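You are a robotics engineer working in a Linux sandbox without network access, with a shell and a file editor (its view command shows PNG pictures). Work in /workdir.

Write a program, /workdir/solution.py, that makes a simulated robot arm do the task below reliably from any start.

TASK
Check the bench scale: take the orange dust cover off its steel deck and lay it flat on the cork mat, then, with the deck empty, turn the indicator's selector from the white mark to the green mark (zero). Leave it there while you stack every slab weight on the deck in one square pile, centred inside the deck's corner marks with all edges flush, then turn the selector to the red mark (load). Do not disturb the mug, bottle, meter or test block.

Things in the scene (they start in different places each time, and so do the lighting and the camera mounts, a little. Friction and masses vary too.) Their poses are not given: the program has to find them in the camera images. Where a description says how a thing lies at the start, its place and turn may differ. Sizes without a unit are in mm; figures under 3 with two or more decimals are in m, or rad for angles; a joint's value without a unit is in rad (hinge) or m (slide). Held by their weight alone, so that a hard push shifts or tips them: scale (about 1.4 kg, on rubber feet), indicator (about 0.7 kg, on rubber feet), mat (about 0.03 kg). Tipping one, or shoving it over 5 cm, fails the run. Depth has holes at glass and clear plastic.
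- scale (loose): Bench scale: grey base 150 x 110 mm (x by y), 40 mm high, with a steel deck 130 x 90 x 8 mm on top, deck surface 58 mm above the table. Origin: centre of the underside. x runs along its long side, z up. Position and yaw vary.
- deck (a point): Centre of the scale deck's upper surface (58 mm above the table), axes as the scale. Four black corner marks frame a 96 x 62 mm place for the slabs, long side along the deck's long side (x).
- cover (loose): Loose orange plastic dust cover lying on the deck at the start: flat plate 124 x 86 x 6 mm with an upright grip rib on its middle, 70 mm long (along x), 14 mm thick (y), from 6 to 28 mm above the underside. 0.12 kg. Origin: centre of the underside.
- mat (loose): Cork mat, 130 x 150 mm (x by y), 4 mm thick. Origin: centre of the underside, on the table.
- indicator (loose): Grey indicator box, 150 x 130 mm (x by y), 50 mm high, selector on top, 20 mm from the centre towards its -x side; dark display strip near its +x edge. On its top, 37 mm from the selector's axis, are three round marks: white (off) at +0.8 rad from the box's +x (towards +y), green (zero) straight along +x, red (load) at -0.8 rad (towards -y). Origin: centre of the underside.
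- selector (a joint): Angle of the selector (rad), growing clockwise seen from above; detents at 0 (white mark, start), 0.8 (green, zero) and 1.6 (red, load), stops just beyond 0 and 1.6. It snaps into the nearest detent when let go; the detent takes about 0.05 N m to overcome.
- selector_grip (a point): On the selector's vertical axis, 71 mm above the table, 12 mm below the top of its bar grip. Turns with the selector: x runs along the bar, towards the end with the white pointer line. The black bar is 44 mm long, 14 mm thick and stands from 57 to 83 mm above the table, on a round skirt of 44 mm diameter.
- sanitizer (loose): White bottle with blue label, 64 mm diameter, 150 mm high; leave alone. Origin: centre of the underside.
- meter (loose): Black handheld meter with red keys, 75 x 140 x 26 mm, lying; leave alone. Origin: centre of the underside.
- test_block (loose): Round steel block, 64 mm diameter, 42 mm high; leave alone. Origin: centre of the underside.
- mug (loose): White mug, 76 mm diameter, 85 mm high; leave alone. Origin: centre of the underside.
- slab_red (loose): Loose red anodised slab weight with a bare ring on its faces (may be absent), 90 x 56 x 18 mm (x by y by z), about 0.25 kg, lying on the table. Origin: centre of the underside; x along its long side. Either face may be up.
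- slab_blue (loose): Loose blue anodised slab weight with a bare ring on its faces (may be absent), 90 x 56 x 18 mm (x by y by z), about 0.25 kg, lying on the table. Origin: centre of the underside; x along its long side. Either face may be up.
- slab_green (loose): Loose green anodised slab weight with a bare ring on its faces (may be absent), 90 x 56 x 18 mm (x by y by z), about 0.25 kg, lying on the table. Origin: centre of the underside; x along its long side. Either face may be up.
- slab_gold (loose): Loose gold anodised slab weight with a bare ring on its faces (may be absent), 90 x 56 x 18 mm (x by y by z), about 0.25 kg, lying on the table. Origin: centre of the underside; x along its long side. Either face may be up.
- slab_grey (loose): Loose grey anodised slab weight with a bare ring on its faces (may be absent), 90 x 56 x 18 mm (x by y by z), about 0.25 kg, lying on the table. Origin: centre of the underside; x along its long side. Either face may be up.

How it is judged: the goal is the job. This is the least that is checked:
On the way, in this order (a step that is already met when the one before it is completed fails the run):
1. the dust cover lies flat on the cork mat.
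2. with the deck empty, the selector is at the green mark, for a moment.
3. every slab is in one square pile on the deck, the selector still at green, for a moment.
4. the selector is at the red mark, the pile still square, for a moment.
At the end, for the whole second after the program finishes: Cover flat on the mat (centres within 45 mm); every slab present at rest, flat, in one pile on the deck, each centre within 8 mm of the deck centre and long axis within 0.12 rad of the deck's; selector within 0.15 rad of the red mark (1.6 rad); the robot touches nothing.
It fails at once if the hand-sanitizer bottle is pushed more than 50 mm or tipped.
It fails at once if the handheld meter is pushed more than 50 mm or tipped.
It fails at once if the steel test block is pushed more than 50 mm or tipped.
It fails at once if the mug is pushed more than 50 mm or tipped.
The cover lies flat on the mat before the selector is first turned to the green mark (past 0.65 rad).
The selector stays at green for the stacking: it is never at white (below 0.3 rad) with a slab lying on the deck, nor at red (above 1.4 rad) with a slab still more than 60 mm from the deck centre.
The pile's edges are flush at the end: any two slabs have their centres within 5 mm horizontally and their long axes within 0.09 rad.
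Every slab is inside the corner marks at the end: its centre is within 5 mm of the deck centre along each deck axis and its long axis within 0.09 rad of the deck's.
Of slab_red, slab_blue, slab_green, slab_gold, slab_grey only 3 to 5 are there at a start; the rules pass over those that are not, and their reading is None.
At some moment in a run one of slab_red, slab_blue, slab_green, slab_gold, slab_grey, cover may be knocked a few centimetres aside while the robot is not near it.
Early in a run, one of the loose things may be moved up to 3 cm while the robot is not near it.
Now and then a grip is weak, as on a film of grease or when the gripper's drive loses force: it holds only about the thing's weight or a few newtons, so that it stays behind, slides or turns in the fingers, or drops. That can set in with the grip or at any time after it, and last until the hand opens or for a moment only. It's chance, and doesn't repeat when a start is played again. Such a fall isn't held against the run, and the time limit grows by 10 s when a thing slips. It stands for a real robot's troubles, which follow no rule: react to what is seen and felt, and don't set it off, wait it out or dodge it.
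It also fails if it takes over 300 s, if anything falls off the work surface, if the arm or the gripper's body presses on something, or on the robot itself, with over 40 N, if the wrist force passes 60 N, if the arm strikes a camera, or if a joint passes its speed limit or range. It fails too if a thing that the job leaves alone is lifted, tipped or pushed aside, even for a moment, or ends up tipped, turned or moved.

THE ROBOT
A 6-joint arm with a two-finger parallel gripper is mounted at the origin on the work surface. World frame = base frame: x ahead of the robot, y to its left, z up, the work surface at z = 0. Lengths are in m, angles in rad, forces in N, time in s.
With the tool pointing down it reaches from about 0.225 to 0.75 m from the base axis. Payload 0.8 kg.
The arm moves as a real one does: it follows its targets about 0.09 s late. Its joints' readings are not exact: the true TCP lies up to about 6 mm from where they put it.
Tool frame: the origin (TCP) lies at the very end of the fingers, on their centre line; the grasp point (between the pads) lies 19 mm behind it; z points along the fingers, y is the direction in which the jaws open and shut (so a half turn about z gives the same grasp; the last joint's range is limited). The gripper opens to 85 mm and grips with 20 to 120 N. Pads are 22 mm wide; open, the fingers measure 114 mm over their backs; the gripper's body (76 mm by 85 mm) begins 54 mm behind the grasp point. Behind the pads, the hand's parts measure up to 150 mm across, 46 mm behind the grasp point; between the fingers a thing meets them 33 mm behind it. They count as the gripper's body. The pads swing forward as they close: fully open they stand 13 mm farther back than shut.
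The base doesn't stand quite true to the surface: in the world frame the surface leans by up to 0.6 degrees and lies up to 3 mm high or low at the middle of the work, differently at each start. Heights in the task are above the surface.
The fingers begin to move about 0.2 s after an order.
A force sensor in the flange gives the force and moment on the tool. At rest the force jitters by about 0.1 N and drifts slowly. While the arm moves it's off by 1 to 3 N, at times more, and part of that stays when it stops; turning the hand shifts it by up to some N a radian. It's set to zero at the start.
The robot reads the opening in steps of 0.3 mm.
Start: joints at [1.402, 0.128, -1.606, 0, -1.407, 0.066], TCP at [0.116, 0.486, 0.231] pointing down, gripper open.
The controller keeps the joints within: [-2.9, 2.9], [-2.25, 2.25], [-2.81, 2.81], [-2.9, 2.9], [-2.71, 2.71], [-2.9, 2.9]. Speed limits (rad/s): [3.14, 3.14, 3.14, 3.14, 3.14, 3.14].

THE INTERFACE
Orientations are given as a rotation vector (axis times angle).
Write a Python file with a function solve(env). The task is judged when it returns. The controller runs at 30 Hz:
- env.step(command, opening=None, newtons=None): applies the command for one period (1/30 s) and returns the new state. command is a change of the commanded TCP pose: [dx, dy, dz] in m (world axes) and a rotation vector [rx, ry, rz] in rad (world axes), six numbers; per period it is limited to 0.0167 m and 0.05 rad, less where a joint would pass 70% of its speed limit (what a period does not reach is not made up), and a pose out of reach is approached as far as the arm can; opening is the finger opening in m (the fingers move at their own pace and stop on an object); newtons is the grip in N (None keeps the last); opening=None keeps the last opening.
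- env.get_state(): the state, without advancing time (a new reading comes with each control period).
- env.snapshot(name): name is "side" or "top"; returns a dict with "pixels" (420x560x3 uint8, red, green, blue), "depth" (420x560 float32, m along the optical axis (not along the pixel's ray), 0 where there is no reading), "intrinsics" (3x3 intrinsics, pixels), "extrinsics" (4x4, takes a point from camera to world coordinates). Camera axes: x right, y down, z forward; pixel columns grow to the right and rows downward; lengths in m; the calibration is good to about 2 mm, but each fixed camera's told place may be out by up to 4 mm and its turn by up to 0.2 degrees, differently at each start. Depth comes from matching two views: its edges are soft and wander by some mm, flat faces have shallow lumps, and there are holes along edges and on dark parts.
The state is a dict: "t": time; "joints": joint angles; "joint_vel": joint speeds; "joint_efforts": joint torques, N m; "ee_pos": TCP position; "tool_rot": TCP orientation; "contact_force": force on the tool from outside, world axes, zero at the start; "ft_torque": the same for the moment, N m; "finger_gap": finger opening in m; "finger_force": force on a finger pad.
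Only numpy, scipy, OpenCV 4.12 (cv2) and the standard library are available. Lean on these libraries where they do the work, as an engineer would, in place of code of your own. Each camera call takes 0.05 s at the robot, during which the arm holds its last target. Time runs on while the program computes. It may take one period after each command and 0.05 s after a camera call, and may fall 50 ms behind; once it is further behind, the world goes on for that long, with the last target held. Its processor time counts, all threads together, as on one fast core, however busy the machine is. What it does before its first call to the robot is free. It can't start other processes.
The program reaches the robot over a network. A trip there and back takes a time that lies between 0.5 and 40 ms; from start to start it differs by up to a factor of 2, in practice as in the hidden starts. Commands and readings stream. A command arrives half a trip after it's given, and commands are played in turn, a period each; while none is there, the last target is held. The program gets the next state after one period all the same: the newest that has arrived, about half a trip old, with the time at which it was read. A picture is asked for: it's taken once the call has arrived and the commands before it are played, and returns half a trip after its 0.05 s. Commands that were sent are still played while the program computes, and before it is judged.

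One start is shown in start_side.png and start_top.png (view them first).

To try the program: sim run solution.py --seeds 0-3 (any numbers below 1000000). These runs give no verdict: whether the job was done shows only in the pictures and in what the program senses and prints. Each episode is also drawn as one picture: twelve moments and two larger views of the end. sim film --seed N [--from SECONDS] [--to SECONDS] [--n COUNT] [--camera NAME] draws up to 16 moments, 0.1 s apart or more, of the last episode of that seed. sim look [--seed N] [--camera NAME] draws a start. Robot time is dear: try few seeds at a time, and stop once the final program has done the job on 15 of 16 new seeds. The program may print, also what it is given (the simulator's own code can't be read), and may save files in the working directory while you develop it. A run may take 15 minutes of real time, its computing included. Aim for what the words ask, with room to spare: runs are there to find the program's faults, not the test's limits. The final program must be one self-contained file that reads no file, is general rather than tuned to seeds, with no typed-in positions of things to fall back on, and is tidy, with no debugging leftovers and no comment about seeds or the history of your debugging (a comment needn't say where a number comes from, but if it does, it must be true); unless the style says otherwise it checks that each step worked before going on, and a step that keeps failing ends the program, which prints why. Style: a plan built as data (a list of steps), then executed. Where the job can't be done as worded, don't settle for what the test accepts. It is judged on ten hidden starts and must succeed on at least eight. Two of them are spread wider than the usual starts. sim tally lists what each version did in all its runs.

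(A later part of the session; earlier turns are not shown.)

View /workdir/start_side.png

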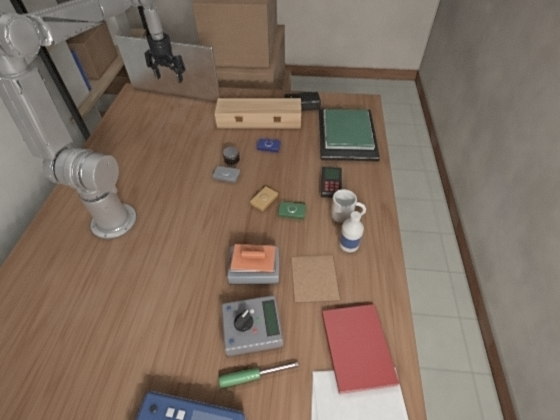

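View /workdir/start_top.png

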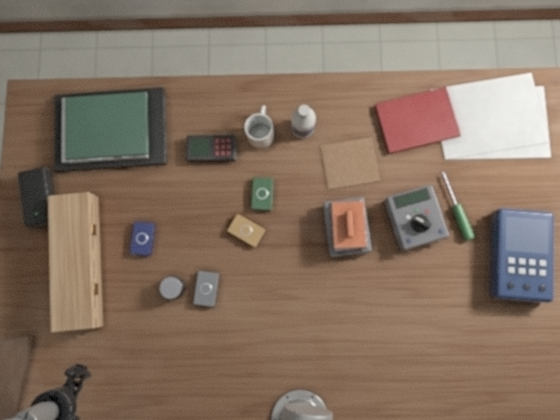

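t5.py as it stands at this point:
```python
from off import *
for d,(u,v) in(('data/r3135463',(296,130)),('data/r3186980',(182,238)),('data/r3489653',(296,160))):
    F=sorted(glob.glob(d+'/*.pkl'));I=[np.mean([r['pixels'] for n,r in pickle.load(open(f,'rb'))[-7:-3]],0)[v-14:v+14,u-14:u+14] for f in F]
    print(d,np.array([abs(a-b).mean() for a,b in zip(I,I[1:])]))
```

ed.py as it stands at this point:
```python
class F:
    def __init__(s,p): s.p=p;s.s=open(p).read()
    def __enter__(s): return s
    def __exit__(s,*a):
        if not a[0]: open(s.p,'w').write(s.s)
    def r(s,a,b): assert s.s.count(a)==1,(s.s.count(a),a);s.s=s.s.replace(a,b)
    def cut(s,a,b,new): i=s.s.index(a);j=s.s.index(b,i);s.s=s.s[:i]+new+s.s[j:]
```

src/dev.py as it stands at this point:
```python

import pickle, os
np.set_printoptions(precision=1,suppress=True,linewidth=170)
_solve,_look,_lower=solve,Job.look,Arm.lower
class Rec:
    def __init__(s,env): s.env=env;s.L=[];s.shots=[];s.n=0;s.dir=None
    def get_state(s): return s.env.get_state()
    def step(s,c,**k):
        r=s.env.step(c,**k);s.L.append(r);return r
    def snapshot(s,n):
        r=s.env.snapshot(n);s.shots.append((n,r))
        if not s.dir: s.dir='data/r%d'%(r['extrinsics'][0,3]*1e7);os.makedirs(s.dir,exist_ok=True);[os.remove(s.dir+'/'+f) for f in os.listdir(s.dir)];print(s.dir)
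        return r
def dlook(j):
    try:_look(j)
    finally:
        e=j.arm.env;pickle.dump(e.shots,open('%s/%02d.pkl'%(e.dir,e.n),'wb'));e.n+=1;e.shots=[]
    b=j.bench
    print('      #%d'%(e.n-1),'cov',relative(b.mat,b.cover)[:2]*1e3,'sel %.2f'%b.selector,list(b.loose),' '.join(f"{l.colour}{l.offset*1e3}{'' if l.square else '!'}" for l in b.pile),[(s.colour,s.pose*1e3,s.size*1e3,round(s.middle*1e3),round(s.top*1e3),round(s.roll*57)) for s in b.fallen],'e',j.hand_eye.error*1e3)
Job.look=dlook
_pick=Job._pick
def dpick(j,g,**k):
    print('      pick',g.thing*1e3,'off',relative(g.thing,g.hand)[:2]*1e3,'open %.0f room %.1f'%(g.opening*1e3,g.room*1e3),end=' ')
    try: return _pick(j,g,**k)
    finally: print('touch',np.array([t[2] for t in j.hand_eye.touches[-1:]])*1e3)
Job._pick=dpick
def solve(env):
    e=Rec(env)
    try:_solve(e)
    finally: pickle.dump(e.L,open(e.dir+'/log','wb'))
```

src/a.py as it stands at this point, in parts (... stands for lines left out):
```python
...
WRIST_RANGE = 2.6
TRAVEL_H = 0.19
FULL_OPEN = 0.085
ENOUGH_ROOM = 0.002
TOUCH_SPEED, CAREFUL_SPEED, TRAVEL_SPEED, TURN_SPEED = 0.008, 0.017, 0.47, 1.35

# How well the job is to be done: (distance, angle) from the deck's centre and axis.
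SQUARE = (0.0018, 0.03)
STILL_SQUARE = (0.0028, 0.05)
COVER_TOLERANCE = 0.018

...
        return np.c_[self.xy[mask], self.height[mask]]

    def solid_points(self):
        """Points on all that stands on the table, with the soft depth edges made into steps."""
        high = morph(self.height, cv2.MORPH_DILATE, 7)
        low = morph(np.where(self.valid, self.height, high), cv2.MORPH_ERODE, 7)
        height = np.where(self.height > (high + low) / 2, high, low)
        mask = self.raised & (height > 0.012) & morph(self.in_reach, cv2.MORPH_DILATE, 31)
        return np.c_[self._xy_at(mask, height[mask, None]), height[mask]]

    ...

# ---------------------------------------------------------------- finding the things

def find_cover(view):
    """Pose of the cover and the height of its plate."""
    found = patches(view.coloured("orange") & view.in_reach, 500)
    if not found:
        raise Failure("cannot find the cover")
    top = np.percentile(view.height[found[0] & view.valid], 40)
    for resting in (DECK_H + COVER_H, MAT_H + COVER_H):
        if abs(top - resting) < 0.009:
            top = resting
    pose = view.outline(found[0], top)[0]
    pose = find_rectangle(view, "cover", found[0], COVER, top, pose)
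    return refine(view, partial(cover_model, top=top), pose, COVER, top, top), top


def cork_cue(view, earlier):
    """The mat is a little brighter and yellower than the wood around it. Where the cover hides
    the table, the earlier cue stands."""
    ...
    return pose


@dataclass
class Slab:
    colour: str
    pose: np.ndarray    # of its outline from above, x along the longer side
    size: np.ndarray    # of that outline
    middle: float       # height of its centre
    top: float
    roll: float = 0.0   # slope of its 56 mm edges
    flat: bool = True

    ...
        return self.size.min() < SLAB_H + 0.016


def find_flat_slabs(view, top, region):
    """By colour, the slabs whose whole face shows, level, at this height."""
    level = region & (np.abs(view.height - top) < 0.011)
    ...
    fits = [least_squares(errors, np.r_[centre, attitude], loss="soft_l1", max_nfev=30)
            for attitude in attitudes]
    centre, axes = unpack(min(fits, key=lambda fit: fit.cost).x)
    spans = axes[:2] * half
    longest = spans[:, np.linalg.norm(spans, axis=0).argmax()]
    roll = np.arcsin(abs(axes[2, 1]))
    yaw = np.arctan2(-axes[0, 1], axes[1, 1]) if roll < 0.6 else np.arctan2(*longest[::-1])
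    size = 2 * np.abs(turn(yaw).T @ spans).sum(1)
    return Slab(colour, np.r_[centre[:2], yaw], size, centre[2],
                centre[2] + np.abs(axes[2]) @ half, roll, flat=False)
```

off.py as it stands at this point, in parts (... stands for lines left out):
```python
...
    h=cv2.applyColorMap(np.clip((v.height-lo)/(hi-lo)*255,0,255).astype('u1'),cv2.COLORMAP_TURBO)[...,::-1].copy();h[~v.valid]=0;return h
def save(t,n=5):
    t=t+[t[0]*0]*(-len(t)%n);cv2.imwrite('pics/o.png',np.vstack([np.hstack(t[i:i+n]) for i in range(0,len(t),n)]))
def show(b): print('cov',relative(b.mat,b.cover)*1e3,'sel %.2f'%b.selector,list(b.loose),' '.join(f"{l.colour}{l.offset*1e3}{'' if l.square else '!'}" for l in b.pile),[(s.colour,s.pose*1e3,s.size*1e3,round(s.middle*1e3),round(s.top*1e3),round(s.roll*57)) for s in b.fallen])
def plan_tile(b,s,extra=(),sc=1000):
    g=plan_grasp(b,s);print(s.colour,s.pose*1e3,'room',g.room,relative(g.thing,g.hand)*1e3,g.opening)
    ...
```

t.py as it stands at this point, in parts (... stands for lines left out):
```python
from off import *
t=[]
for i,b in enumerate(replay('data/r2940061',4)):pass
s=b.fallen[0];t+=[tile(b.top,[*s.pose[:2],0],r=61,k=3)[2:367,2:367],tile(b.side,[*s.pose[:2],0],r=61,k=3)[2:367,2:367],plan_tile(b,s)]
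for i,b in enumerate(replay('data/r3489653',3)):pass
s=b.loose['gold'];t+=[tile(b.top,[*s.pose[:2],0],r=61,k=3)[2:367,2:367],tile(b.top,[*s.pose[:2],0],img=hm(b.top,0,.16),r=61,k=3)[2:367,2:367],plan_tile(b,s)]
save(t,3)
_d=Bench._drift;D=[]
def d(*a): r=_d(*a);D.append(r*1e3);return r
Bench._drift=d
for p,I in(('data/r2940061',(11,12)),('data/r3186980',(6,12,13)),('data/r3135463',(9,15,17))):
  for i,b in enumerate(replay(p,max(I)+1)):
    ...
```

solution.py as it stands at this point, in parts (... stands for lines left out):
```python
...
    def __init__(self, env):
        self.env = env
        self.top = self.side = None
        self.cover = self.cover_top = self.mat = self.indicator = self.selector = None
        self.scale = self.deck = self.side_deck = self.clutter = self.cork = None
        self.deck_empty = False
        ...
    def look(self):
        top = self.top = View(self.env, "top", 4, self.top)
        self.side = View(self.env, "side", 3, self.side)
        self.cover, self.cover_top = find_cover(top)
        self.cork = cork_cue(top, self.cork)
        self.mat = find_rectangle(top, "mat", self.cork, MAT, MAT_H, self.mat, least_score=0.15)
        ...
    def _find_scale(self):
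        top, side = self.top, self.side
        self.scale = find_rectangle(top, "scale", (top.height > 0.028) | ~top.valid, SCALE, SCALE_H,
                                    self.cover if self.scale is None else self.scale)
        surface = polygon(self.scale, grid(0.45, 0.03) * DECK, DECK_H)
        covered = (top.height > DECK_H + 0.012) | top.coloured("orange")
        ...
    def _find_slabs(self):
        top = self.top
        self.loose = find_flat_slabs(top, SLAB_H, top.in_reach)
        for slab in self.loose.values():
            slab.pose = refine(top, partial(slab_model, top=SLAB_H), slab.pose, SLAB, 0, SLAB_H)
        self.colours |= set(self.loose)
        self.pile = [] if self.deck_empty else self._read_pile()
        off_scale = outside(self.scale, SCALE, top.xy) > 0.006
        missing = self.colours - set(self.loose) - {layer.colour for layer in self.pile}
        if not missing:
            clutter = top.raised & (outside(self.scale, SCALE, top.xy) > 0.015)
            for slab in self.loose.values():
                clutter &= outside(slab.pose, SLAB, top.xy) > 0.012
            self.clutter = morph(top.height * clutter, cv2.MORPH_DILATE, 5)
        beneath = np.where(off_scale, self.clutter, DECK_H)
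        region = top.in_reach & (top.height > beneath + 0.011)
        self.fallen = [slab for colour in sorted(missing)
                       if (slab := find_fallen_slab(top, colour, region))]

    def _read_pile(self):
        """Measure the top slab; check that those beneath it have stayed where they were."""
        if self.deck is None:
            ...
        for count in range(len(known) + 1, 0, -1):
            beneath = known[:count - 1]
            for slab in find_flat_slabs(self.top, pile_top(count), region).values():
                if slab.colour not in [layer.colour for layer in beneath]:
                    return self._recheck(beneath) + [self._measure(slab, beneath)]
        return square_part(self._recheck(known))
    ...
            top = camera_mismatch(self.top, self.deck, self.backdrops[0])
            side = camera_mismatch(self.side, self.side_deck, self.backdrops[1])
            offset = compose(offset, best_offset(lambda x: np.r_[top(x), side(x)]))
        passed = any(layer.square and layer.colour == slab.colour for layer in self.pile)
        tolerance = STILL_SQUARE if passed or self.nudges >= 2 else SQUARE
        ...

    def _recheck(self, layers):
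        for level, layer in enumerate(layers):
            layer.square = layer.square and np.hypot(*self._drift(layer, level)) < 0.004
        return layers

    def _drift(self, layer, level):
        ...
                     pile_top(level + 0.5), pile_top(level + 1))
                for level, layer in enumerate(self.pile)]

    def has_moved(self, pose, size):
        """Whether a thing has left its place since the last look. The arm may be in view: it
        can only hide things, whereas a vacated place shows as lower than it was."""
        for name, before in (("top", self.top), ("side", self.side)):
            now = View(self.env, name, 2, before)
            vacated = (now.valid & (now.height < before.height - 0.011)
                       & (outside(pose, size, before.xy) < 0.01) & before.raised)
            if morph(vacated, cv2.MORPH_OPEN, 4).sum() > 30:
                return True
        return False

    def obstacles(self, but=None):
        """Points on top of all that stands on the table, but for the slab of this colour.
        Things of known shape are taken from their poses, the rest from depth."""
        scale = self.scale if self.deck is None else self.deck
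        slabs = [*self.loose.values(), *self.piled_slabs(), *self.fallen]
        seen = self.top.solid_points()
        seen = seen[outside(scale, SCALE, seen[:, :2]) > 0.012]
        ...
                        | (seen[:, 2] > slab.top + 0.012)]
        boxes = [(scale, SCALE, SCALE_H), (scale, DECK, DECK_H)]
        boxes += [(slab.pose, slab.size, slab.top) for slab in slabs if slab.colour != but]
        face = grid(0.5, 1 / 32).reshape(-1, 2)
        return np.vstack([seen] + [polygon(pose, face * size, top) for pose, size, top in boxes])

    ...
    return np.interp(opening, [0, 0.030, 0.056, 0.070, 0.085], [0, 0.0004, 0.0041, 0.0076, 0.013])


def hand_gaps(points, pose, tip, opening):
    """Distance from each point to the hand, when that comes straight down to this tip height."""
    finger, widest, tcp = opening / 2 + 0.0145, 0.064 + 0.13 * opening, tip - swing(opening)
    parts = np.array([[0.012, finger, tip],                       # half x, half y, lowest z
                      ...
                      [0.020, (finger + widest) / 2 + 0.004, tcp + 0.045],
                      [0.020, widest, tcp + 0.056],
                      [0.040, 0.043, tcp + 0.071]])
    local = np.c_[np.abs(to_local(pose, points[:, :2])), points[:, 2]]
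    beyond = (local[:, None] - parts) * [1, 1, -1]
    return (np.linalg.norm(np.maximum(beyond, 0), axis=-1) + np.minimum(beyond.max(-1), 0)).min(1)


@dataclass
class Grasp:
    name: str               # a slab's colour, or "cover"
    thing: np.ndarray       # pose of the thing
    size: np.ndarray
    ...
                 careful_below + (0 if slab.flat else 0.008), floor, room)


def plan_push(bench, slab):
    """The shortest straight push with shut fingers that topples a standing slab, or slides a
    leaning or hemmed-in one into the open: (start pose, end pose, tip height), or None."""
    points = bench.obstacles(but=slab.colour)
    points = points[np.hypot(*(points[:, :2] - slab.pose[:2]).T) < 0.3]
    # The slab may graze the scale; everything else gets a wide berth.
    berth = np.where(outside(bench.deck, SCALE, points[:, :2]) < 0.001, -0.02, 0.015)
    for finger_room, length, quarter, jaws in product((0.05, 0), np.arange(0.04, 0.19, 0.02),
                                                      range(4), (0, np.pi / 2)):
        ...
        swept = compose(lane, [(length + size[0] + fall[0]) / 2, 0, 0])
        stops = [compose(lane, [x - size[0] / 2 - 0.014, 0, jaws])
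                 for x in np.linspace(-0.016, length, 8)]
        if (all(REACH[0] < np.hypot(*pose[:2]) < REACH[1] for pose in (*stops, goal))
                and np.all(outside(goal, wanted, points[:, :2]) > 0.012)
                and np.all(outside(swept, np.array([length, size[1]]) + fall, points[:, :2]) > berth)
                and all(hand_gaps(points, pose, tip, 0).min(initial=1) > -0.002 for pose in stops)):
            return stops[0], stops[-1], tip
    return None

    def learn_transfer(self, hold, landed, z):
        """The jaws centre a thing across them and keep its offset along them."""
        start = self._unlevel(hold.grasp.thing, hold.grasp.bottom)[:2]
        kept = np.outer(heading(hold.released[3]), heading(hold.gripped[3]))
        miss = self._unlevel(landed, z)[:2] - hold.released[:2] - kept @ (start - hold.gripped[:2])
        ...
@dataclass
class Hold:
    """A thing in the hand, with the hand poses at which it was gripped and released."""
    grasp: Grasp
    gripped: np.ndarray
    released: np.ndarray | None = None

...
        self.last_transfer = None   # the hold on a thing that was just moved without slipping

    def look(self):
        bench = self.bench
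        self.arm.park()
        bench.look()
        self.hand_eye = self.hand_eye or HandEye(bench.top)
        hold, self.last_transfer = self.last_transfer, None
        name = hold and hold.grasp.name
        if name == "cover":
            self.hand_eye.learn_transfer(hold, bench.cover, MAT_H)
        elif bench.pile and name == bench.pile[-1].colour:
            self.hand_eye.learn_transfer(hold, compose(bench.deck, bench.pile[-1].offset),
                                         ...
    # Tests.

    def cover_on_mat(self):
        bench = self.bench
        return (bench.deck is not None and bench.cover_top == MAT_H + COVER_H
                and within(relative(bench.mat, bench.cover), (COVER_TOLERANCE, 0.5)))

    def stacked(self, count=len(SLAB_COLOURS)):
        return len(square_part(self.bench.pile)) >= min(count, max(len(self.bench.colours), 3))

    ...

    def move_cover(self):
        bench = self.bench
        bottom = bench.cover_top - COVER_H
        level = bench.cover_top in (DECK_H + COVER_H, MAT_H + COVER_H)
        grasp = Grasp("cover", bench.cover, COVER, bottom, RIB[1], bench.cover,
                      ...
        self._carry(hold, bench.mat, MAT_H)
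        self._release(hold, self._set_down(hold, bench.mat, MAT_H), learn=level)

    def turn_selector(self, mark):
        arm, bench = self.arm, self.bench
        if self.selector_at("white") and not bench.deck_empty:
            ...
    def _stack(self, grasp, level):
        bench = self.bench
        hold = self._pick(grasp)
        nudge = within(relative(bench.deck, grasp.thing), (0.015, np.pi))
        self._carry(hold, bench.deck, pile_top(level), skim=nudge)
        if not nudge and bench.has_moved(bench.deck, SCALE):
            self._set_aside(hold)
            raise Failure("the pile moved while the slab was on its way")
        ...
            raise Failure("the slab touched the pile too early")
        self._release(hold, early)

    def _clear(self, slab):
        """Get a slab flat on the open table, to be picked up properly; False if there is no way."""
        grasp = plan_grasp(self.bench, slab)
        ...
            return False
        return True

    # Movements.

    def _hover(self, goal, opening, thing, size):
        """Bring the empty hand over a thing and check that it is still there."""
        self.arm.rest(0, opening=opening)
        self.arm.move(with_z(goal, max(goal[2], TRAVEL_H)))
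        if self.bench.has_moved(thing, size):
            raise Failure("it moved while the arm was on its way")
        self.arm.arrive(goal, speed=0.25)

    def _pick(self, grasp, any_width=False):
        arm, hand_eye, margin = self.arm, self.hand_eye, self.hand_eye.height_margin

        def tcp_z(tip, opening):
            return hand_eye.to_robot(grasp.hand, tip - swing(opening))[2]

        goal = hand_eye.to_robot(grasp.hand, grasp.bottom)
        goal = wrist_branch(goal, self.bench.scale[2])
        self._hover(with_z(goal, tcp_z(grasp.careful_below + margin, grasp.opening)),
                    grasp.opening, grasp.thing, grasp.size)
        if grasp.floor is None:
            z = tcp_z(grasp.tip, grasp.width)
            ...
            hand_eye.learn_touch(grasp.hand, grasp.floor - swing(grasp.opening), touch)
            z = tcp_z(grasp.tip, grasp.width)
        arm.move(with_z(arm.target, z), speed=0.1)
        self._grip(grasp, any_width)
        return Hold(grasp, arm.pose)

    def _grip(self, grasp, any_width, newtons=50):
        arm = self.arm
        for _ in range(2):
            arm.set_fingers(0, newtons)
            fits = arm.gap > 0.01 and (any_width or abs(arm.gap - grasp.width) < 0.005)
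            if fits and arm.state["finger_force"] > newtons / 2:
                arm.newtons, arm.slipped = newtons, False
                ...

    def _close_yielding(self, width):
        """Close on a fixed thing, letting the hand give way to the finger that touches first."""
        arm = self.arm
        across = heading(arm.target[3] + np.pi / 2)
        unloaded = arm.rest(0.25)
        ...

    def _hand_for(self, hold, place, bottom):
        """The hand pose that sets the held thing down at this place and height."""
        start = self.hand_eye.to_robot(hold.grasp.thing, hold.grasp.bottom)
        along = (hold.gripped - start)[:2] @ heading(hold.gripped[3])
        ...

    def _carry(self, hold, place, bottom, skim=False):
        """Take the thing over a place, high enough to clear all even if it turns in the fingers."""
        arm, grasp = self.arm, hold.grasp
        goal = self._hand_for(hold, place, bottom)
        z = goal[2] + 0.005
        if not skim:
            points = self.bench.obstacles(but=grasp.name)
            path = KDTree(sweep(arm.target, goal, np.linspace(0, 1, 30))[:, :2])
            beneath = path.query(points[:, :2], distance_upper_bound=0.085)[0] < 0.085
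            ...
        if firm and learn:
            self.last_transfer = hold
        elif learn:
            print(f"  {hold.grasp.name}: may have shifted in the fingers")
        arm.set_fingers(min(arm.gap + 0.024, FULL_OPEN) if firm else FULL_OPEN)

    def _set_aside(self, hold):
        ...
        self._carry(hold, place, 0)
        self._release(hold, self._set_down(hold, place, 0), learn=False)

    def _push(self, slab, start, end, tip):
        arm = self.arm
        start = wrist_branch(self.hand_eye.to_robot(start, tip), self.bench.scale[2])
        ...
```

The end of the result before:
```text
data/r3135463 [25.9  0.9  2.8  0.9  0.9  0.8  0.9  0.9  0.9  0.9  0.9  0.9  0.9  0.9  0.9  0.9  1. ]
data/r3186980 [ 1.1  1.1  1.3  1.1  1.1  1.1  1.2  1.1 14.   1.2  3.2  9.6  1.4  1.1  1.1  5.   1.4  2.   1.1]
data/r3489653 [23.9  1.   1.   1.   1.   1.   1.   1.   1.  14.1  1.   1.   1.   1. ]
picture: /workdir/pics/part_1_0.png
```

```bash
cd /workdir; cat > t5.py <<'E'
from off import *
t=[]
for f in('08','09'):
    S_=pickle.load(open(f'data/r3186980/{f}.pkl','rb'));print([n for n,_ in S_])
    for k in ([-1] if f=='08' else [3,-1,-4]):
        n,r=S_[k];u,v=(267,162) if n=='side' else (182,238)
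        im=cv2.resize(r['pixels'][v-35:v+35,u-35:u+35,::-1],None,fx=5,fy=5,interpolation=2);cv2.drawMarker(im,(175,175),(0,255,255));t.append(im)
save(t,4)
for s in pickle.load(open('data/r3186980/log','rb'))[::3]:
    if 136<s['t']<143.5: print(round(s['t'],1),s['ee_pos']*1e3,s['contact_force'],round(s['finger_gap']*1e3))
E
python3 t5.py
```

View /workdir/pics/o.png

```text
['top', 'top', 'side', 'side', 'top', 'top', 'side', 'side', 'top', 'top', 'top', 'top', 'side', 'side', 'side']
['top', 'top', 'side', 'side', 'top', 'top', 'top', 'top', 'side', 'side', 'side']
136.1 [116.5 485.7 230.8] [ 0.2  0.7 -0.2] 85
136.2 [117.7 485.4 230.8] [-0.3  0.1  0.2] 85
136.3 [126.7 483.2 230.2] [-1.7  2.3  0.8] 84
136.4 [145.8 477.3 227.4] [-0.8  0.2  0.9] 84
136.5 [173.3 467.  223.4] [ 0.8  1.7 -0.2] 84
136.6 [206.7 452.1 218.6] [ 0.6 -1.2  0.4] 84
136.7 [242.7 432.5 213.2] [ 1.3  0.9 -0.4] 84
136.8 [278.2 409.1 207.7] [2.6 0.2 1.5] 84
136.9 [310.3 383.7 202.4] [ 3.2 -0.4 -0.3] 84
137.0 [337.1 358.9 197.8] [ 2.1 -1.  -0.5] 84
137.1 [357.3 337.6 194.1] [ 2.2 -1.8  0.2] 84
137.2 [370.4 322.2 191.6] [ 4.7 -1.1 -0.3] 84
137.6 [376.4 314.6 190.1] [ 3.3 -0.7  0.5] 84
137.7 [376.5 314.9 188.8] [ 3.2 -0.5  1.2] 84
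137.8 [376.7 315.2 181.8] [ 3.3 -0.5  1.5] 84
137.9 [376.5 315.  167.7] [ 3.7 -0.4  0.7] 84
138.0 [376.4 314.9 149. ] [ 3.2 -1.1  1.1] 84
138.1 [376.3 314.8 127. ] [ 3.1 -0.9  0.1] 84
138.2 [376.2 314.7 103.1] [ 3.5 -0.5  0.7] 84
138.3 [376.  314.6  79.1] [ 2.8 -2.  -0.1] 84
138.4 [375.9 314.4  57. ] [ 2.9  1.6 -0.4] 84
138.5 [375.7 314.2  38.2] [ 3.8 -0.7  0.5] 84
138.6 [375.6 314.1  24.4] [ 3.4 -1.1 -0.4] 84
138.7 [375.6 314.2  16.9] [ 3.1 -0.8  0.4] 84
138.8 [375.9 314.4  15.4] [ 3.5 -1.   0.6] 84
138.9 [376.  314.5  15.4] [ 3.4 -0.7  0.5] 84
139.0 [376.  314.5  15.4] [ 3.1 -0.7  0.5] 84
139.1 [376.1 314.6  15.4] [ 3.2 -0.8  0.5] 84
139.2 [376.1 314.6  15.3] [ 3.  -1.   0.7] 84
139.3 [376.5 314.9  14.1] [ 3.3 -0.7  0.5] 84
139.4 [376.6 315.1  12.4] [ 3.1 -0.5  0.3] 84
139.5 [376.9 315.4  10.8] [ 3.  -0.6  0.4] 84
139.6 [376.8 315.3   9. ] [ 3.2 -0.5  0.7] 84
139.7 [376.6 315.1   7.1] [ 3.5 -0.9  0.1] 84
139.8 [376.5 315.    5.3] [ 2.1 -0.9  0.3] 84
139.9 [376.4 314.9   3.6] [ 2.2 -1.   0.7] 84
140.0 [376.4 314.9   1.9] [ 2.7 -0.6  0.4] 84
140.1 [376.4 314.9   0.1] [ 3.3 -0.6  0.3] 84
140.2 [376.4 314.9  -1.6] [ 3.6 -0.5  0.8] 84
140.3 [376.4 314.9  -3.3] [ 2.8 -0.3  0.3] 84
140.4 [376.3 314.8  -4.9] [ 2.8 -0.9  0.2] 84
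140.5 [376.3 314.8  -5.8] [ 3.  -0.7  0.4] 84
140.6 [376.4 314.9  -6.5] [ 2.9 -0.4  0.2] 84
140.7 [376.4 314.9  -7.3] [ 2.9 -0.2  0.3] 84
140.8 [376.4 314.9  -8.1] [ 3.  -0.6  0.2] 84
140.9 [376.4 314.9  -8.6] [ 0.6 -2.  10.1] 84
141.0 [376.4 314.9  -8.5] [ 2.7 -0.3  0.1] 84
141.1 [375.5 314.   -5.4] [ 3.2 -0.8 -0.2] 84
141.2 [375.7 314.1   0.9] [ 2.9 -1.2  1.1] 84
141.3 [376.5 314.9   3.1] [ 3.1 -0.6 -0.2] 84
141.4 [376.3 314.8   3.1] [ 3.1 -0.6 -0.2] 78
141.5 [376.4 314.7   3.2] [ 4.2 -0.4  0.3] 65
141.6 [376.8 315.1   3.7] [ 1.8 -3.  -1.4] 55
141.7 [376.8 315.1   3.6] [ 2.9 -0.5 -0.8] 55
141.8 [376.8 315.1   3.6] [ 3.  -0.4 -1.2] 55
141.9 [375.9 314.2   5.1] [ 3.7 -0.5 -2.7] 55
142.0 [375.2 313.5  12.4] [ 3.1  0.2 -3.2] 55
142.1 [375.8 314.1  25.7] [ 4.  -0.3 -2. ] 55
142.2 [376.2 314.5  42.3] [ 3.4 -0.2 -2.4] 55
142.3 [376.3 314.6  60.6] [ 2.7 -1.2 -2.1] 55
142.4 [376.3 314.7  79.8] [ 2.5  0.7 -2.1] 55
142.5 [376.4 314.8  98.2] [ 3.6 -1.7 -2.5] 55
142.6 [376.5 314.8 114.4] [ 3.2  0.4 -2. ] 55
142.7 [376.6 314.9 126.9] [ 3.4 -0.7 -2. ] 55
142.8 [376.6 314.9 134.6] [ 3.3 -0.6 -1.3] 55
142.9 [376.6 314.8 137.1] [ 3.4 -0.7 -2.5] 55
143.0 [377.9 313.  137.2] [ 2.4  0.1 -1.8] 55
143.1 [382.  307.1 137.3] [ 2.9  1.  -2.1] 55
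143.2 [388.2 296.9 137.2] [ 3.5 -0.  -1.2] 55
143.3 [396.2 283.1 137.2] [ 3.7 -1.3 -1.7] 55
143.4 [405.4 266.1 137.3] [ 5.1 -2.2 -2.1] 55
143.5 [415.3 246.2 137.3] [ 8.  -2.1 -1.7] 55
```

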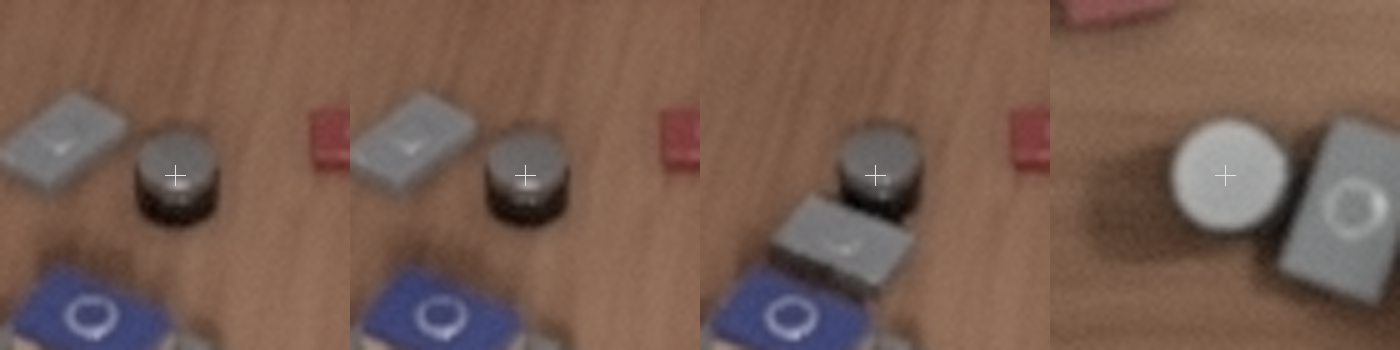

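```bash
cd /workdir; python3 - <<'E'
from ed import F
import re
with F('src/a.py') as f:
    f.r("ENOUGH_ROOM = 0.002","ENOUGH_ROOM = 0.003")
    f.r("(0.0028, 0.05)","(0.0028, 0.045)")
    f.r('''with the soft depth edges made into steps."""''','''with the soft depth edges made into steps
        and moved out by a pixel, as they wander."""''')
    f.r("""        height = np.where(self.height > (high + low) / 2, high, low)
        mask = self.raised & (height > 0.012) &""","""        height = np.where(self.height > (high + low) / 2, high, low) * self.raised
        height = morph(height * morph(height > 0.012, cv2.MORPH_OPEN, 3), cv2.MORPH_DILATE, 3)
        mask = (height > 0) &""")
    f.r('''class Slab:
    colour: str
''','''class Thing:
    name: str           # a slab's colour, or "cover"
''')
    f.r("# slope of its 56 mm edges","# slope of a slab's 56 mm edges")
    f.r("    spans = axes[:2] * half\n","""    spans, top = axes[:2] * half, centre[2] + np.abs(axes[2]) @ half
""")
    f.s=f.s[:f.s.index("    size = 2 * np.abs(turn")]+'''    pose = np.r_[centre[:2], yaw]
    if top < SLAB_H + 0.008:
        return Thing(colour, pose, SLAB, SLAB_H / 2, SLAB_H)
    return Thing(colour, pose, 2 * np.abs(turn(yaw).T @ spans).sum(1), centre[2], top, roll, False)
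'''
    f.s=f.s.replace("Slab(","Thing(")
    a=f.s.index("@dataclass\nclass Thing");b=f.s.index("def find_flat_slabs");blk=f.s[a:b];f.s=f.s[:a]+f.s[b:]
    f.cut("def find_cover","def cork_cue",blk+'''def find_cover(view):
    found = patches(view.coloured("orange") & view.in_reach, 500)
    if not found:
        raise Failure("cannot find the cover")
    plate, flat = np.percentile(view.height[found[0] & view.valid], 40), False
    for resting in (DECK_H + COVER_H, MAT_H + COVER_H):
        if abs(plate - resting) < 0.009:
            plate, flat = resting, True
    pose = find_rectangle(view, "cover", found[0], COVER, plate, view.outline(found[0], plate)[0])
    pose = refine(view, partial(cover_model, top=plate), pose, COVER, plate, plate)
    top = plate - COVER_H + RIB_TOP
    return Thing("cover", pose, COVER, top - RIB_TOP / 2, top, flat=flat)


''')
with F('src/b.py') as f:
    f.s=f.s.replace("Slab(","Thing(").replace("slab.colour","slab.name")
    f.r("self.cover = self.cover_top = self.mat","self.cover = self.mat");f.r("self.cover, self.cover_top = find","self.cover = find")
    f.r("self.cover if self.scale","self.cover.pose if self.scale")
    f.r("""        for slab in self.loose.values():
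            slab.pose = refine(top, partial(slab_model, top=SLAB_H), slab.pose, SLAB, 0, SLAB_H)
""","")
    f.cut("        self.fallen = [slab for","    def _read_pile",'''        strays = [slab for colour in sorted(missing)
                  if (slab := find_fallen_slab(top, colour, region))]
        self.fallen = [slab for slab in strays if not slab.flat]
        self.loose |= {slab.name: slab for slab in strays if slab.flat}
        for slab in self.loose.values():
            slab.pose = refine(top, partial(slab_model, top=SLAB_H), slab.pose, SLAB, 0, SLAB_H)

''')
    f.r("""            layer.square = layer.square and np.hypot(*self._drift(layer, level)) < 0.004
""","""            drift = self._drift(layer, level) @ turn(self.deck[2])
            layer.square &= not drift.any() or np.hypot(*(layer.offset[:2] + drift)) < 0.004
""")
    f.r("def has_moved(self, pose, size):","def has_moved(self, pose, size, carried=None):")
    f.r("""< 0.01) & before.raised)
""","""< 0.01) & before.raised)
            if carried:
                vacated &= outside(carried.pose, carried.size, before.xy) > 0.025
""")
    f.r("but for the slab of this colour","but for the thing of this name")
    f.cut("        slabs = [*self.loose.values(), *self.piled","        face = grid",'''        things = [self.cover, *self.loose.values(), *self.piled_slabs(), *self.fallen]
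        seen = self.top.solid_points()
        seen = seen[outside(scale, SCALE, seen[:, :2]) > 0.015]
        for thing in things:
            seen = seen[(outside(thing.pose, thing.size, seen[:, :2]) > 0.015)
                        | (seen[:, 2] > thing.top + 0.012)]
        boxes = [(scale, SCALE, SCALE_H), (scale, DECK, DECK_H)]
        boxes += [(thing.pose, thing.size, thing.top) for thing in things if thing.name != but]
''')
    f.cut("@dataclass\nclass Grasp","def plan_push",'''def hand_room(points, pose, tip, opening):
    return hand_gaps(points, pose, tip, opening).min(initial=1)


def obstacles_near(bench, thing, radius):
    points = bench.obstacles(but=thing.name)
    return points[np.hypot(*(points[:, :2] - thing.pose[:2]).T) < radius]


def reachable(pose):
    return REACH[0] < np.hypot(*pose[:2]) < REACH[1]


@dataclass
class Grasp:
    thing: Thing
    width: float            # between the pads, once gripped
    hand: np.ndarray        # pose of the hand
    tip: float              # height of the fingertips, once gripped
    opening: float
    careful_below: float    # tip height under which the hand might meet something
    floor: float | None     # height of a level surface under the fingers to take a touch from
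    room: float             # least gap between the hand and anything


def plan_grasp(bench, thing):
    """The grip across a slab, or the cover's rib, that leaves most room round the fingers."""
    points = obstacles_near(bench, thing, 0.13)
    on_scale = outside(bench.scale, DECK, thing.pose[:2]) < 0
    if on_scale:
        points = points[points[:, 2] > max(thing.bottom, DECK_H) + 0.011]
    (length, width), tips = thing.size, [thing.bottom + 0.003]
    floor = 0.0 if thing.flat and not on_scale else None
    if thing.name == "cover":
        (length, width), tips = RIB, [thing.bottom + COVER_H + 0.004]
        floor = DECK_H + COVER_H if thing.flat and on_scale else None
    elif not thing.flat:
        support = pile_top(len(bench.pile) * (thing.middle > pile_top(len(bench.pile))))
        lowest = max(thing.bottom, support * on_scale) + 0.003
        tips = np.maximum(thing.middle + np.array([-0.006, 0.002]), lowest)
    reach = length / 2 - 0.005 if thing.flat else length / 4
    options = []
    for along, across, spare, tip in product(np.linspace(-reach, reach, 9),
                                             np.linspace(-0.009, 0.009, 7),
                                             (0.008, 0.014, 0.020, 0.029, 0.040), tips):
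        gap = min(width, SLAB[1] + 0.01)
        opening = min(gap + spare, FULL_OPEN)
        play = (opening - gap) / 2 - abs(across)
        if play > ENOUGH_ROOM:
            hand = compose(thing.pose, [along, across, 0])
            room = min(hand_room(points, hand, tip, opening), play)
            merit = (min(room, 0.012) + 0.05 * room - 0.12 * abs(along) - 0.05 * abs(across)
                     - 0.3 * tip - max(np.hypot(*hand[:2]) - REACH[1], 0))
            options.append((merit, room, hand, tip, opening))
    _, room, hand, tip, opening = max(options, key=lambda option: option[0])
    careful_below = max(thing.top, tip) + (0 if thing.flat else 0.015)
    while hand_room(points, hand, careful_below, opening) < 0.006:
        careful_below += 0.005
    return Grasp(thing, width, hand, tip, opening, careful_below, floor, room)


def plan_drag(bench, thing):
    """The shortest slide, under shut fingers pressed on its top, that takes a flat but hemmed-in
    thing to where it can be gripped: (start pose, end pose) of the hand, or None."""
    points = obstacles_near(bench, thing, 0.25)
    least_gaps = np.minimum(outside(thing.pose, thing.size, points[:, :2]) - 0.002, 0.012)
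    least_gaps[outside(bench.scale, SCALE, points[:, :2]) < 0.006] = -0.005
    for length in (0.025, 0.04, 0.06, 0.09, 0.12):
        options = []
        for direction in at_height(heading(np.arange(16) * np.pi / 8), 0):
            route = thing.pose + np.outer(np.linspace(0, length, 5), direction)
            room = hand_room(points, route[-1], thing.bottom, FULL_OPEN)
            if room < 0.008 or not reachable(route[-1]) or any(
                    np.any(outside(pose, thing.size, points[:, :2]) < least_gaps)
                    for pose in route[1:]):
                continue
            for yaw in np.arange(6) * np.pi / 6:
                stops = route[::2] + 0.014 * direction + [0, 0, yaw]
                gap = min(hand_room(points, pose, thing.top, 0) for pose in stops)
                if gap > ENOUGH_ROOM:
                    options.append((gap + room, stops[0], stops[-1]))
        if options:
            return max(options, key=lambda option: option[0])[1:]
    return None


''')
    f.r("""    points = bench.obstacles(but=slab.name)
    points = points[np.hypot(*(points[:, :2] - slab.pose[:2]).T) < 0.3]
""","    points = obstacles_near(bench, slab, 0.3)\n")
    f.r("all(REACH[0] < np.hypot(*pose[:2]) < REACH[1] for pose in (*stops, goal))","all(map(reachable, (*stops, goal)))")
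    f.r("hand_gaps(points, pose, tip, 0).min(initial=1) > -0.002","hand_room(points, pose, tip, 0) > 0")
    f.r('''def hand_gaps(points, pose, tip, opening):
    """Distance from each point to the hand,''','''def hand_room(points, pose, tip, opening):
    """Least gap between the points and the hand,''')
    f.r("when that comes straight down to this tip height","come straight down to this tip height")
    f.r('''    return (np.linalg.norm(np.maximum(beyond, 0), axis=-1) + np.minimum(beyond.max(-1), 0)).min(1)


def hand_room(points, pose, tip, opening):
    return hand_gaps(points, pose, tip, opening).min(initial=1)
''','''    gaps = np.linalg.norm(np.maximum(beyond, 0), axis=-1) + np.minimum(beyond.max(-1), 0)
    return gaps.min(initial=1)
''')
    f.r("    local = np.c_[","    points = points[np.hypot(*(points[:, :2] - pose[:2]).T) < 0.11]\n    local = np.c_[")
    f.r("return gaps.min(initial=1)","return gaps.min(initial=0.03)")
    f.s=f.s.replace("hold.grasp.thing, hold.grasp.bottom","hold.thing.pose, hold.thing.bottom").replace("hold.grasp.name","hold.thing.name")
    f.r("    grasp: Grasp\n    gripped","    thing: Thing\n    gripped")
    f.r("Hold(grasp, arm.pose)","Hold(grasp.thing, arm.pose)")
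    f.r("learn_transfer(hold, bench.cover, MAT_H)","learn_transfer(hold, bench.cover.pose, MAT_H)")
    f.cut("        bench = self.bench\n        return (bench.deck is not None","    def stacked",'''        cover = self.bench.cover
        return (cover.flat and cover.top < DECK_H
                and within(relative(self.bench.mat, cover.pose), (COVER_TOLERANCE, 0.5)))

''')
    f.cut("        bottom = bench.cover_top","    def turn_selector",'''        grasp = plan_grasp(bench, bench.cover)
        if grasp.room <= 0:
            if not self._clear(bench.cover):
                raise Failure("no room for the hand at the cover")
            return
        points = bench.obstacles(but="cover")
        place = max((compose(bench.mat, [0, shift, 0]) for shift in (0, -0.01, 0.01)),
                    key=lambda pose: min(hand_room(points, pose, MAT_H + COVER_H, 0.04), 0.02))
        hold = self._pick(grasp)
        self._carry(hold, place, MAT_H)
        self._release(hold, self._set_down(hold, place, MAT_H), learn=hold.thing.flat)

''')
    f.r("relative(bench.deck, grasp.thing)","relative(bench.deck, grasp.thing.pose)")
    f.r("has_moved(bench.deck, SCALE)","has_moved(bench.deck, SCALE, carried=grasp.thing)")
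    f.cut("    def _clear","    # Movements",'''    def _clear(self, thing):
        """Get a thing flat on the open table, to be picked up there; False if there is no way."""
        bench = self.bench
        grasp = plan_grasp(bench, thing)
        low = thing.bottom < SCALE_H / 2
        awkward = thing.roll > 0.5 or thing.standing or grasp.room <= ENOUGH_ROOM
        if low and thing.flat and (drag := plan_drag(bench, thing)):
            print(f"  {thing.name}: dragging it clear")
            self._drag(thing, *drag)
        elif low and awkward and (push := plan_push(bench, thing)):
            print(f"  {thing.name}: pushing it clear")
            self._push(thing, *push)
        elif grasp.room > -ENOUGH_ROOM or not low:
            print(f"  {thing.name}: lifting it clear")
            self._set_aside(self._pick(grasp))
        else:
            return False
        return True

''')
    f.r("def _pick(self, grasp, any_width=False)","def _pick(self, grasp)");f.r("self._grip(grasp, any_width)","self._grip(grasp)");f.r("def _grip(self, grasp, any_width, ","def _grip(self, grasp, ")
    f.r("(any_width or abs(arm.gap - grasp.width) < 0.005)","(abs(arm.gap - grasp.width) < 0.005 or not grasp.thing.flat)")
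    f.r("grasp.hand, grasp.bottom)","grasp.hand, grasp.thing.bottom)");f.r("grasp.opening, grasp.thing, grasp.size)","grasp.opening, grasp.thing.pose, grasp.thing.size)")
    f.r("def _hover(self, goal, opening, thing, size)","def _hover(self, goal, opening, pose, size)");f.r("has_moved(thing, size)","has_moved(pose, size)")
    f.r("        arm, grasp = self.arm, hold.grasp\n","        arm = self.arm\n");f.r("but=grasp.name","but=hold.thing.name")
    f.r("min(arm.gap + 0.024, FULL_OPEN) if firm else FULL_OPEN","min(arm.gap + 0.028, FULL_OPEN)")
    f.r("    def _push(",'''    def _drag(self, thing, start, end, newtons=10):
        arm, margin = self.arm, self.hand_eye.height_margin + 0.004
        start = wrist_branch(self.hand_eye.to_robot(start, thing.top), self.bench.scale[2])
        self._hover(with_z(start, start[2] + margin), 0, thing.pose, thing.size)
        unloaded = arm.rest(0.2)
        if arm.lower(start[2] - margin, start[2] + margin) is None:
            raise Failure("the fingers did not find its top")
        way = (self.hand_eye.to_robot(end, thing.top) - start)[:2]
        count = int(np.hypot(*way) / CAREFUL_SPEED * RATE)
        for stride in [np.zeros(2)] * RATE + [way / count] * count:
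            force = arm.state["contact_force"] - unloaded
            if np.linalg.norm(force) > 3 * newtons:
                raise Failure("the hand met too much resistance")
            arm.step(arm.target + np.r_[stride, (force[2] - newtons) * 0.000015, 0])

    def _push(''')
    f.r("outside(bench.deck, SCALE, points[:, :2]) < 0.001","outside(bench.scale, SCALE, points[:, :2]) < 0.006")
for p in('src/dev.py','off.py'):
    with F(p) as f:
        f.s=f.s.replace('b.mat,b.cover)','b.mat,b.cover.pose)').replace('s.colour','s.name').replace('g.thing','g.thing.pose')
E
sh mk; cat > t.py <<'E'
from off import *
import time
for d,n,c in(('data/r2940061',4,'green'),('data/r3489653',3,'gold'),('data/r3186980',11,'grey')):
    for b in replay(d,n):
        g=plan_grasp(b,b.cover)
    show(b);s=b.loose[c];t=time.process_time();g=plan_grasp(b,s);print(g.room,relative(s.pose,g.hand)*1e3,g.opening,time.process_time()-t,np.array(plan_drag(b,s) or 0)*1e3,s.pose*1e3,time.process_time()-t)
E
python3 t.py && rm -r data/r* && sim run dev.py --seeds 7,10,9,11 | sed 's/ e \[.*//; s/cov \[[^]]*\] //'
```

```text
cov [-0.4 -1.4  2.1] sel 0.82 ['red', 'gold', 'blue', 'grey', 'green']  []
-0.005487692116946231 [40. -0.  0.] 0.064 0.1388774659999994 [[ 605.5  219.6 1196.6]
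 [ 648.   262.  1196.6]] [ 595.6  209.7 -374.2] 0.2114883719999998
cov [ 5.9 -0.4 -7.1] sel 0.78 ['gold', 'green', 'grey']  []
0.0011148973609364475 [-40.  -3.   0.] 0.07 0.0829701140000001 [[714.9 -37.8 312. ]
 [654.9 -37.8 312. ]] [ 728.9  -37.8 -735.2] 0.12866466900000084
cov [ 5.9 -3.5  0.2] sel 0.86 ['grey'] gold[ 0.6  0.  -0.5] blue[ 1.5 -0.3  6.7] red[-1.2  0.2 -3. ] []
-0.0027784731508953935 [40. -0.  0.] 0.064 0.08091823299999845 [[ 477.9  213.2 1765.3]
 [ 533.3  190.2 1765.3]] [ 464.9  218.5 -329.1] 0.13401482299999756
seed 7: ran (194.26 s, 21.61 s of it while the program computed)
  peaks (forces smoothed over 0.04 s; joint_speed as a share of its limit): {'wrist_N': 11.08, 'joint_speed': 0.44}
  printed:
    data/r2940061
          #0 sel 0.06 ['red', 'gold', 'green', 'blue', 'grey']  []
      0.1 s: lay the cover on the mat
          pick [ 519.   134.4 -179.8] off [0. 0.] open 54 room 20.0 touch [0.1]
          #1 sel 0.06 ['red', 'gold', 'green', 'blue', 'grey']  []
     22.9 s: turn the selector to green
          #2 sel 0.82 ['red', 'gold', 'blue', 'grey', 'green']  []
     40.3 s: stack slab 1
          pick [685.9 -69.1 388.5] off [0. 0.] open 85 room 14.5 touch [-1.1]
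          #3 sel 0.82 ['red', 'gold', 'grey', 'green'] blue[-3.4  1.5 10.2]! []
     60.5 s: stack slab 1
          pick [ 518.5  136.5 -173.3] off [0. 0.] open 85 room 14.5 touch [-1.1]
      blue: may have shifted in the fingers
          #4 sel 0.82 ['red', 'gold', 'grey', 'green'] blue[-2.6 -0.5  9.7]! []
     73.1 s: stack slab 1
          pick [ 518.9  134.4 -173.8] off [0. 0.] open 85 room 14.5 touch [-1.1]
          #5 sel 0.82 ['red', 'gold', 'grey', 'green'] blue[ 0.4 -0.5  1.5] []
     85.1 s: stack slab 2
          pick [410.2 349.1 109.8] off [30.  3.] open 85 room 11.5 touch [0.1]
          #6 sel 0.82 ['red', 'gold', 'green'] blue[ 0.4 -0.5  1.5] grey[ 0.8 -0.2 25.7] []
    102.8 s: stack slab 3
          pick [ 542.8  326.2 -895.5] off [0. 0.] open 85 room 14.5 touch [-0.2]
          #7 sel 0.82 ['red', 'green'] blue[ 0.4 -0.5  1.5] grey[ 0.8 -0.2 25.7] gold[-0.8  0.1  4.4] []
    121.4 s: stack slab 4
          pick [547.7 453.3 452.5] off [0. 0.] open 85 room 11.6 touch [-0.5]
          #8 sel 0.82 ['green'] blue[ 0.4 -0.5  1.5] grey[ 0.8 -0.2 25.7] gold[-0.8  0.1  4.4] red[-0.1  0.2 -6.2] []
    140.0 s: stack slab 5
      green: dragging it clear
          #9 sel 0.82 ['green'] blue[ 0.4 -0.5  1.5] grey[ 0.8 -0.2 25.7] gold[-0.8  0.1  4.4] red[-0.1  0.2 -6.1] []
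    156.4 s: stack slab 5
          pick [ 619.1  263.8 -369.3] off [0. 0.] open 85 room 14.2 touch [-0.6]
          #10 sel 0.82 [] blue[ 0.4 -0.5  1.5] grey[ 0.8 -0.2 25.7] gold[-0.8  0.1  4.4] red[-0.1  0.2 -6.1] green[  1.2   0.2 -12.2] []
    174.1 s: turn the selector to red
          #11 sel 1.58 [] blue[ 0.4 -0.5  1.5] grey[ 0.8 -0.2 25.7] gold[-0.8  0.1  4.4] red[-0.1  0.2 -6.1] green[  1.2   0.3 -11.9] []
    Done. Offsets from the deck (mm, mm, mrad): blue 0.4 -0.5 1; grey 0.8 -0.2 26; gold -0.8 0.1 4; red -0.1 0.2 -6; green 1.2 0.3 -12
seed 10: ran (173.85 s, 14.15 s of it while the program computed)
  peaks (forces smoothed over 0.04 s; joint_speed as a share of its limit): {'wrist_N': 9.83, 'joint_speed': 0.46}
  printed:
    data/r3489653
          #0 sel -0.02 ['gold', 'green', 'grey']  []
      0.1 s: lay the cover on the mat
          pick [ 434.9  -57.8 -164.2] off [0. 0.] open 54 room 20.0 touch [3.2]
          #1 sel -0.02 ['gold', 'green', 'grey']  []
     21.1 s: turn the selector to green
          #2 sel 0.82 ['gold', 'green', 'grey']  []
     40.0 s: stack slab 1
          pick [ 431.9  310.3 1381.4] off [30.  0.] open 85 room 14.5 touch [2.]
          #3 sel 0.78 ['gold', 'grey'] green[ 0.4  2.2 25.8]! []
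     61.5 s: stack slab 1
          pick [ 435.3  -57.2 -221. ] off [0. 0.] open 85 room 14.5 touch [2.]
          #4 sel 0.78 ['gold', 'grey'] green[ 0.7 -0.2 -0.1] []
     74.5 s: stack slab 2
          pick [578.9 349.9 410.8] off [0. 0.] open 85 room 14.5 touch [1.7]
          #5 sel 0.78 ['gold'] green[ 0.7 -0.2 -0.1] grey[ -0.3  -0.1 -10.9] []
     93.6 s: stack slab 3
          pick [ 728.9  -37.9 -735. ] off [-40.  -6.] open 76 room 3.8 touch [2.7]
          #6 sel 0.78 [] green[ 0.7 -0.2 -0.1] grey[ -0.3  -0.1 -10.9]! gold[ 2.1  3.  90. ]! []
    117.2 s: stack slab 2
          pick [ 437.2  -56.9 -156.8] off [0. 0.] open 85 room 14.5 touch [2.7]
          #7 sel 0.78 ['gold'] green[ 0.7 -0.2 -0.1] grey[ -0.3  -0.1 -11.1] []
    133.8 s: stack slab 3
          pick [ 473.9  102.9 -274.3] off [0. 0.] open 85 room 14.5 touch [2.4]
          #8 sel 0.78 [] green[ 0.7 -0.2 -0.1] grey[ -0.3  -0.1 -11.1] gold[ 0.1  0.2 11.2] []
    152.0 s: turn the selector to red
          #9 sel 1.58 [] green[ 0.7 -0.2 -0.1] grey[ -0.3  -0.1 -11.1] gold[ 0.1  0.2 10.5] []
    Done. Offsets from the deck (mm, mm, mrad): green 0.7 -0.2 -0; grey -0.3 -0.1 -11; gold 0.1 0.2 10
seed 9: ran (200.12 s, 16.98 s of it while the program computed)
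  peaks (forces smoothed over 0.04 s; joint_speed as a share of its limit): {'wrist_N': 9.04, 'joint_speed': 0.5}
  printed:
    data/r3212515
          #0 sel 0.02 ['red', 'gold', 'green', 'grey']  []
      0.1 s: lay the cover on the mat
          pick [508.9  30.8 245.1] off [0. 0.] open 54 room 20.0 touch [0.8]
      it slipped out of the fingers
          #1 sel 0.02 ['red', 'gold', 'green', 'grey']  []
     12.2 s: lay the cover on the mat
          pick [507.4  35.  247.6] off [0. 0.] open 54 room 20.0 touch [0.8]
      it slipped out of the fingers
          #2 sel 0.02 ['red', 'gold', 'green', 'grey']  []
     23.5 s: lay the cover on the mat
          pick [505.9  39.8 248. ] off [0. 0.] open 54 room 20.0 touch [0.8]
          #3 sel 0.02 ['red', 'gold', 'green', 'grey']  []
     43.4 s: lay the cover on the mat
          pick [ 645.2  -60.8 1504.2] off [0. 0.] open 54 room 20.0 touch [0.8]
          #4 sel 0.02 ['red', 'gold', 'green', 'grey']  []
     63.7 s: turn the selector to green
          #5 sel 0.86 ['red', 'gold', 'green', 'grey']  []
     80.9 s: stack slab 1
          pick [607.6 192.3 674. ] off [0. 0.] open 85 room 14.5 touch [0.1]
          #6 sel 0.86 ['red', 'green', 'grey'] gold[-2.3  7.2 -4.2]! []
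     99.3 s: stack slab 1
          pick [510.3  36.9 188.4] off [0. 0.] open 85 room 14.5 touch [0.1]
          #7 sel 0.86 ['red', 'green', 'grey'] gold[ 0.3 -0.1  0.4] []
    111.6 s: stack slab 2
          pick [691.1  36.9 -38. ] off [0. 0.] open 85 room 13.2 touch [0.1]
          #8 sel 0.86 ['green', 'grey'] gold[ 0.3 -0.1  0.4] red[-0.4  0.7 -6.2] []
    130.2 s: stack slab 3
          pick [ 411.1  249.1 1124.1] off [-0. -3.] open 85 room 11.5 touch [0.7]
          #9 sel 0.86 ['grey'] gold[ 0.3 -0.1  0.4] red[-0.4  0.7 -6.2] green[1.4 0.4 1.3] []
    147.6 s: stack slab 4
          pick [  628.2   344.5 -1394.9] off [0. 0.] open 85 room 13.5 touch [0.3]
          #10 sel 0.86 [] gold[ 0.3 -0.1  0.4] red[-0.4  0.7 -6.2] green[1.4 0.4 1.3] grey[ 2.2 -1.2  2.1]! []
    167.6 s: stack slab 4
          pick [516.3  29.5 194.6] off [0. 0.] open 85 room 14.5 touch [0.3]
          #11 sel 0.86 [] gold[ 0.3 -0.1  0.4] red[-0.4  0.7 -6.2] green[1.4 0.4 1.3] grey[ 0.4 -0.6 -1.2] []
    179.8 s: turn the selector to red
          #12 sel 1.66 [] gold[ 0.3 -0.1  0.4] red[-0.4  0.7 -6.2] green[1.4 0.4 1.3] grey[ 0.4 -0.6 -1. ] []
    Done. Offsets from the deck (mm, mm, mrad): gold 0.3 -0.1 0; red -0.4 0.7 -6; green 1.4 0.4 1; grey 0.4 -0.6 -1
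seed 11: ran (146.92 s, 12.95 s of it while the program computed)
  peaks (forces smoothed over 0.04 s; joint_speed as a share of its limit): {'wrist_N': 9.02, 'joint_speed': 0.41}
  printed:
    data/r3047705
          #0 sel 0.14 ['red', 'gold', 'green', 'blue']  []
      0.1 s: lay the cover on the mat
          pick [ 440.2   62.6 -267.1] off [0. 0.] open 54 room 20.0 touch [-2.8]
          #1 sel 0.14 ['red', 'gold', 'green', 'blue']  []
     21.1 s: turn the selector to green
          #2 sel 0.82 ['red', 'gold', 'green', 'blue']  []
     39.3 s: stack slab 1
          pick [409.1 233.1 770.7] off [0. 0.] open 70 room 5.0 touch [-3.2]
          #3 sel 0.82 ['gold', 'green', 'blue'] red[1.1 0.2 5. ] []
     57.0 s: stack slab 2
          pick [687.6  70.1 440.2] off [0. 0.] open 85 room 14.5 touch [-3.]
          #4 sel 0.82 ['gold', 'blue'] red[1.1 0.2 5. ] green[-0.5  0.6 -3. ] []
     75.8 s: stack slab 3
          pick [  626.4   244.9 -1347.3] off [0. 0.] open 85 room 14.5 touch [-3.2]
          #5 sel 0.82 ['blue'] red[1.1 0.2 5. ] green[-0.5  0.6 -3. ] gold[ 0.6  0.2 -0.6] []
     95.2 s: stack slab 4
          pick [ 506.6  418.6 -525.7] off [0. 0.] open 85 room 14.5 touch [-3.3]
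          #6 sel 0.82 [] red[1.1 0.2 5. ] green[-0.5  0.6 -3. ] gold[ 0.6  0.2 -0.6] blue[ 2.2  0.3 -6.2]! []
    114.7 s: stack slab 4
          pick [ 442.3   63.7 -331.3] off [0. 0.] open 85 room 14.5 touch [-3.3]
          #7 sel 0.82 [] red[1.1 0.2 5. ] green[-0.5  0.6 -3. ] gold[ 0.6  0.2 -0.6] blue[ 0.2  0.1 -1.4] []
    126.0 s: turn the selector to red
          #8 sel 1.54 [] red[1.1 0.2 5. ] green[-0.5  0.6 -3. ] gold[ 0.6  0.2 -0.6] blue[ 0.2  0.1 -1.7] []
    Done. Offsets from the deck (mm, mm, mrad): red 1.1 0.2 5; green -0.5 0.6 -3; gold 0.6 0.2 -1; blue 0.2 0.1 -2
seed 7 drawn, picture: /workdir/pics/film_23_7.png
seed 9 drawn, picture: /workdir/pics/film_23_9.png
seed 10 drawn, picture: /workdir/pics/film_23_10.png
seed 11 drawn, picture: /workdir/pics/film_23_11.png
4 run
```

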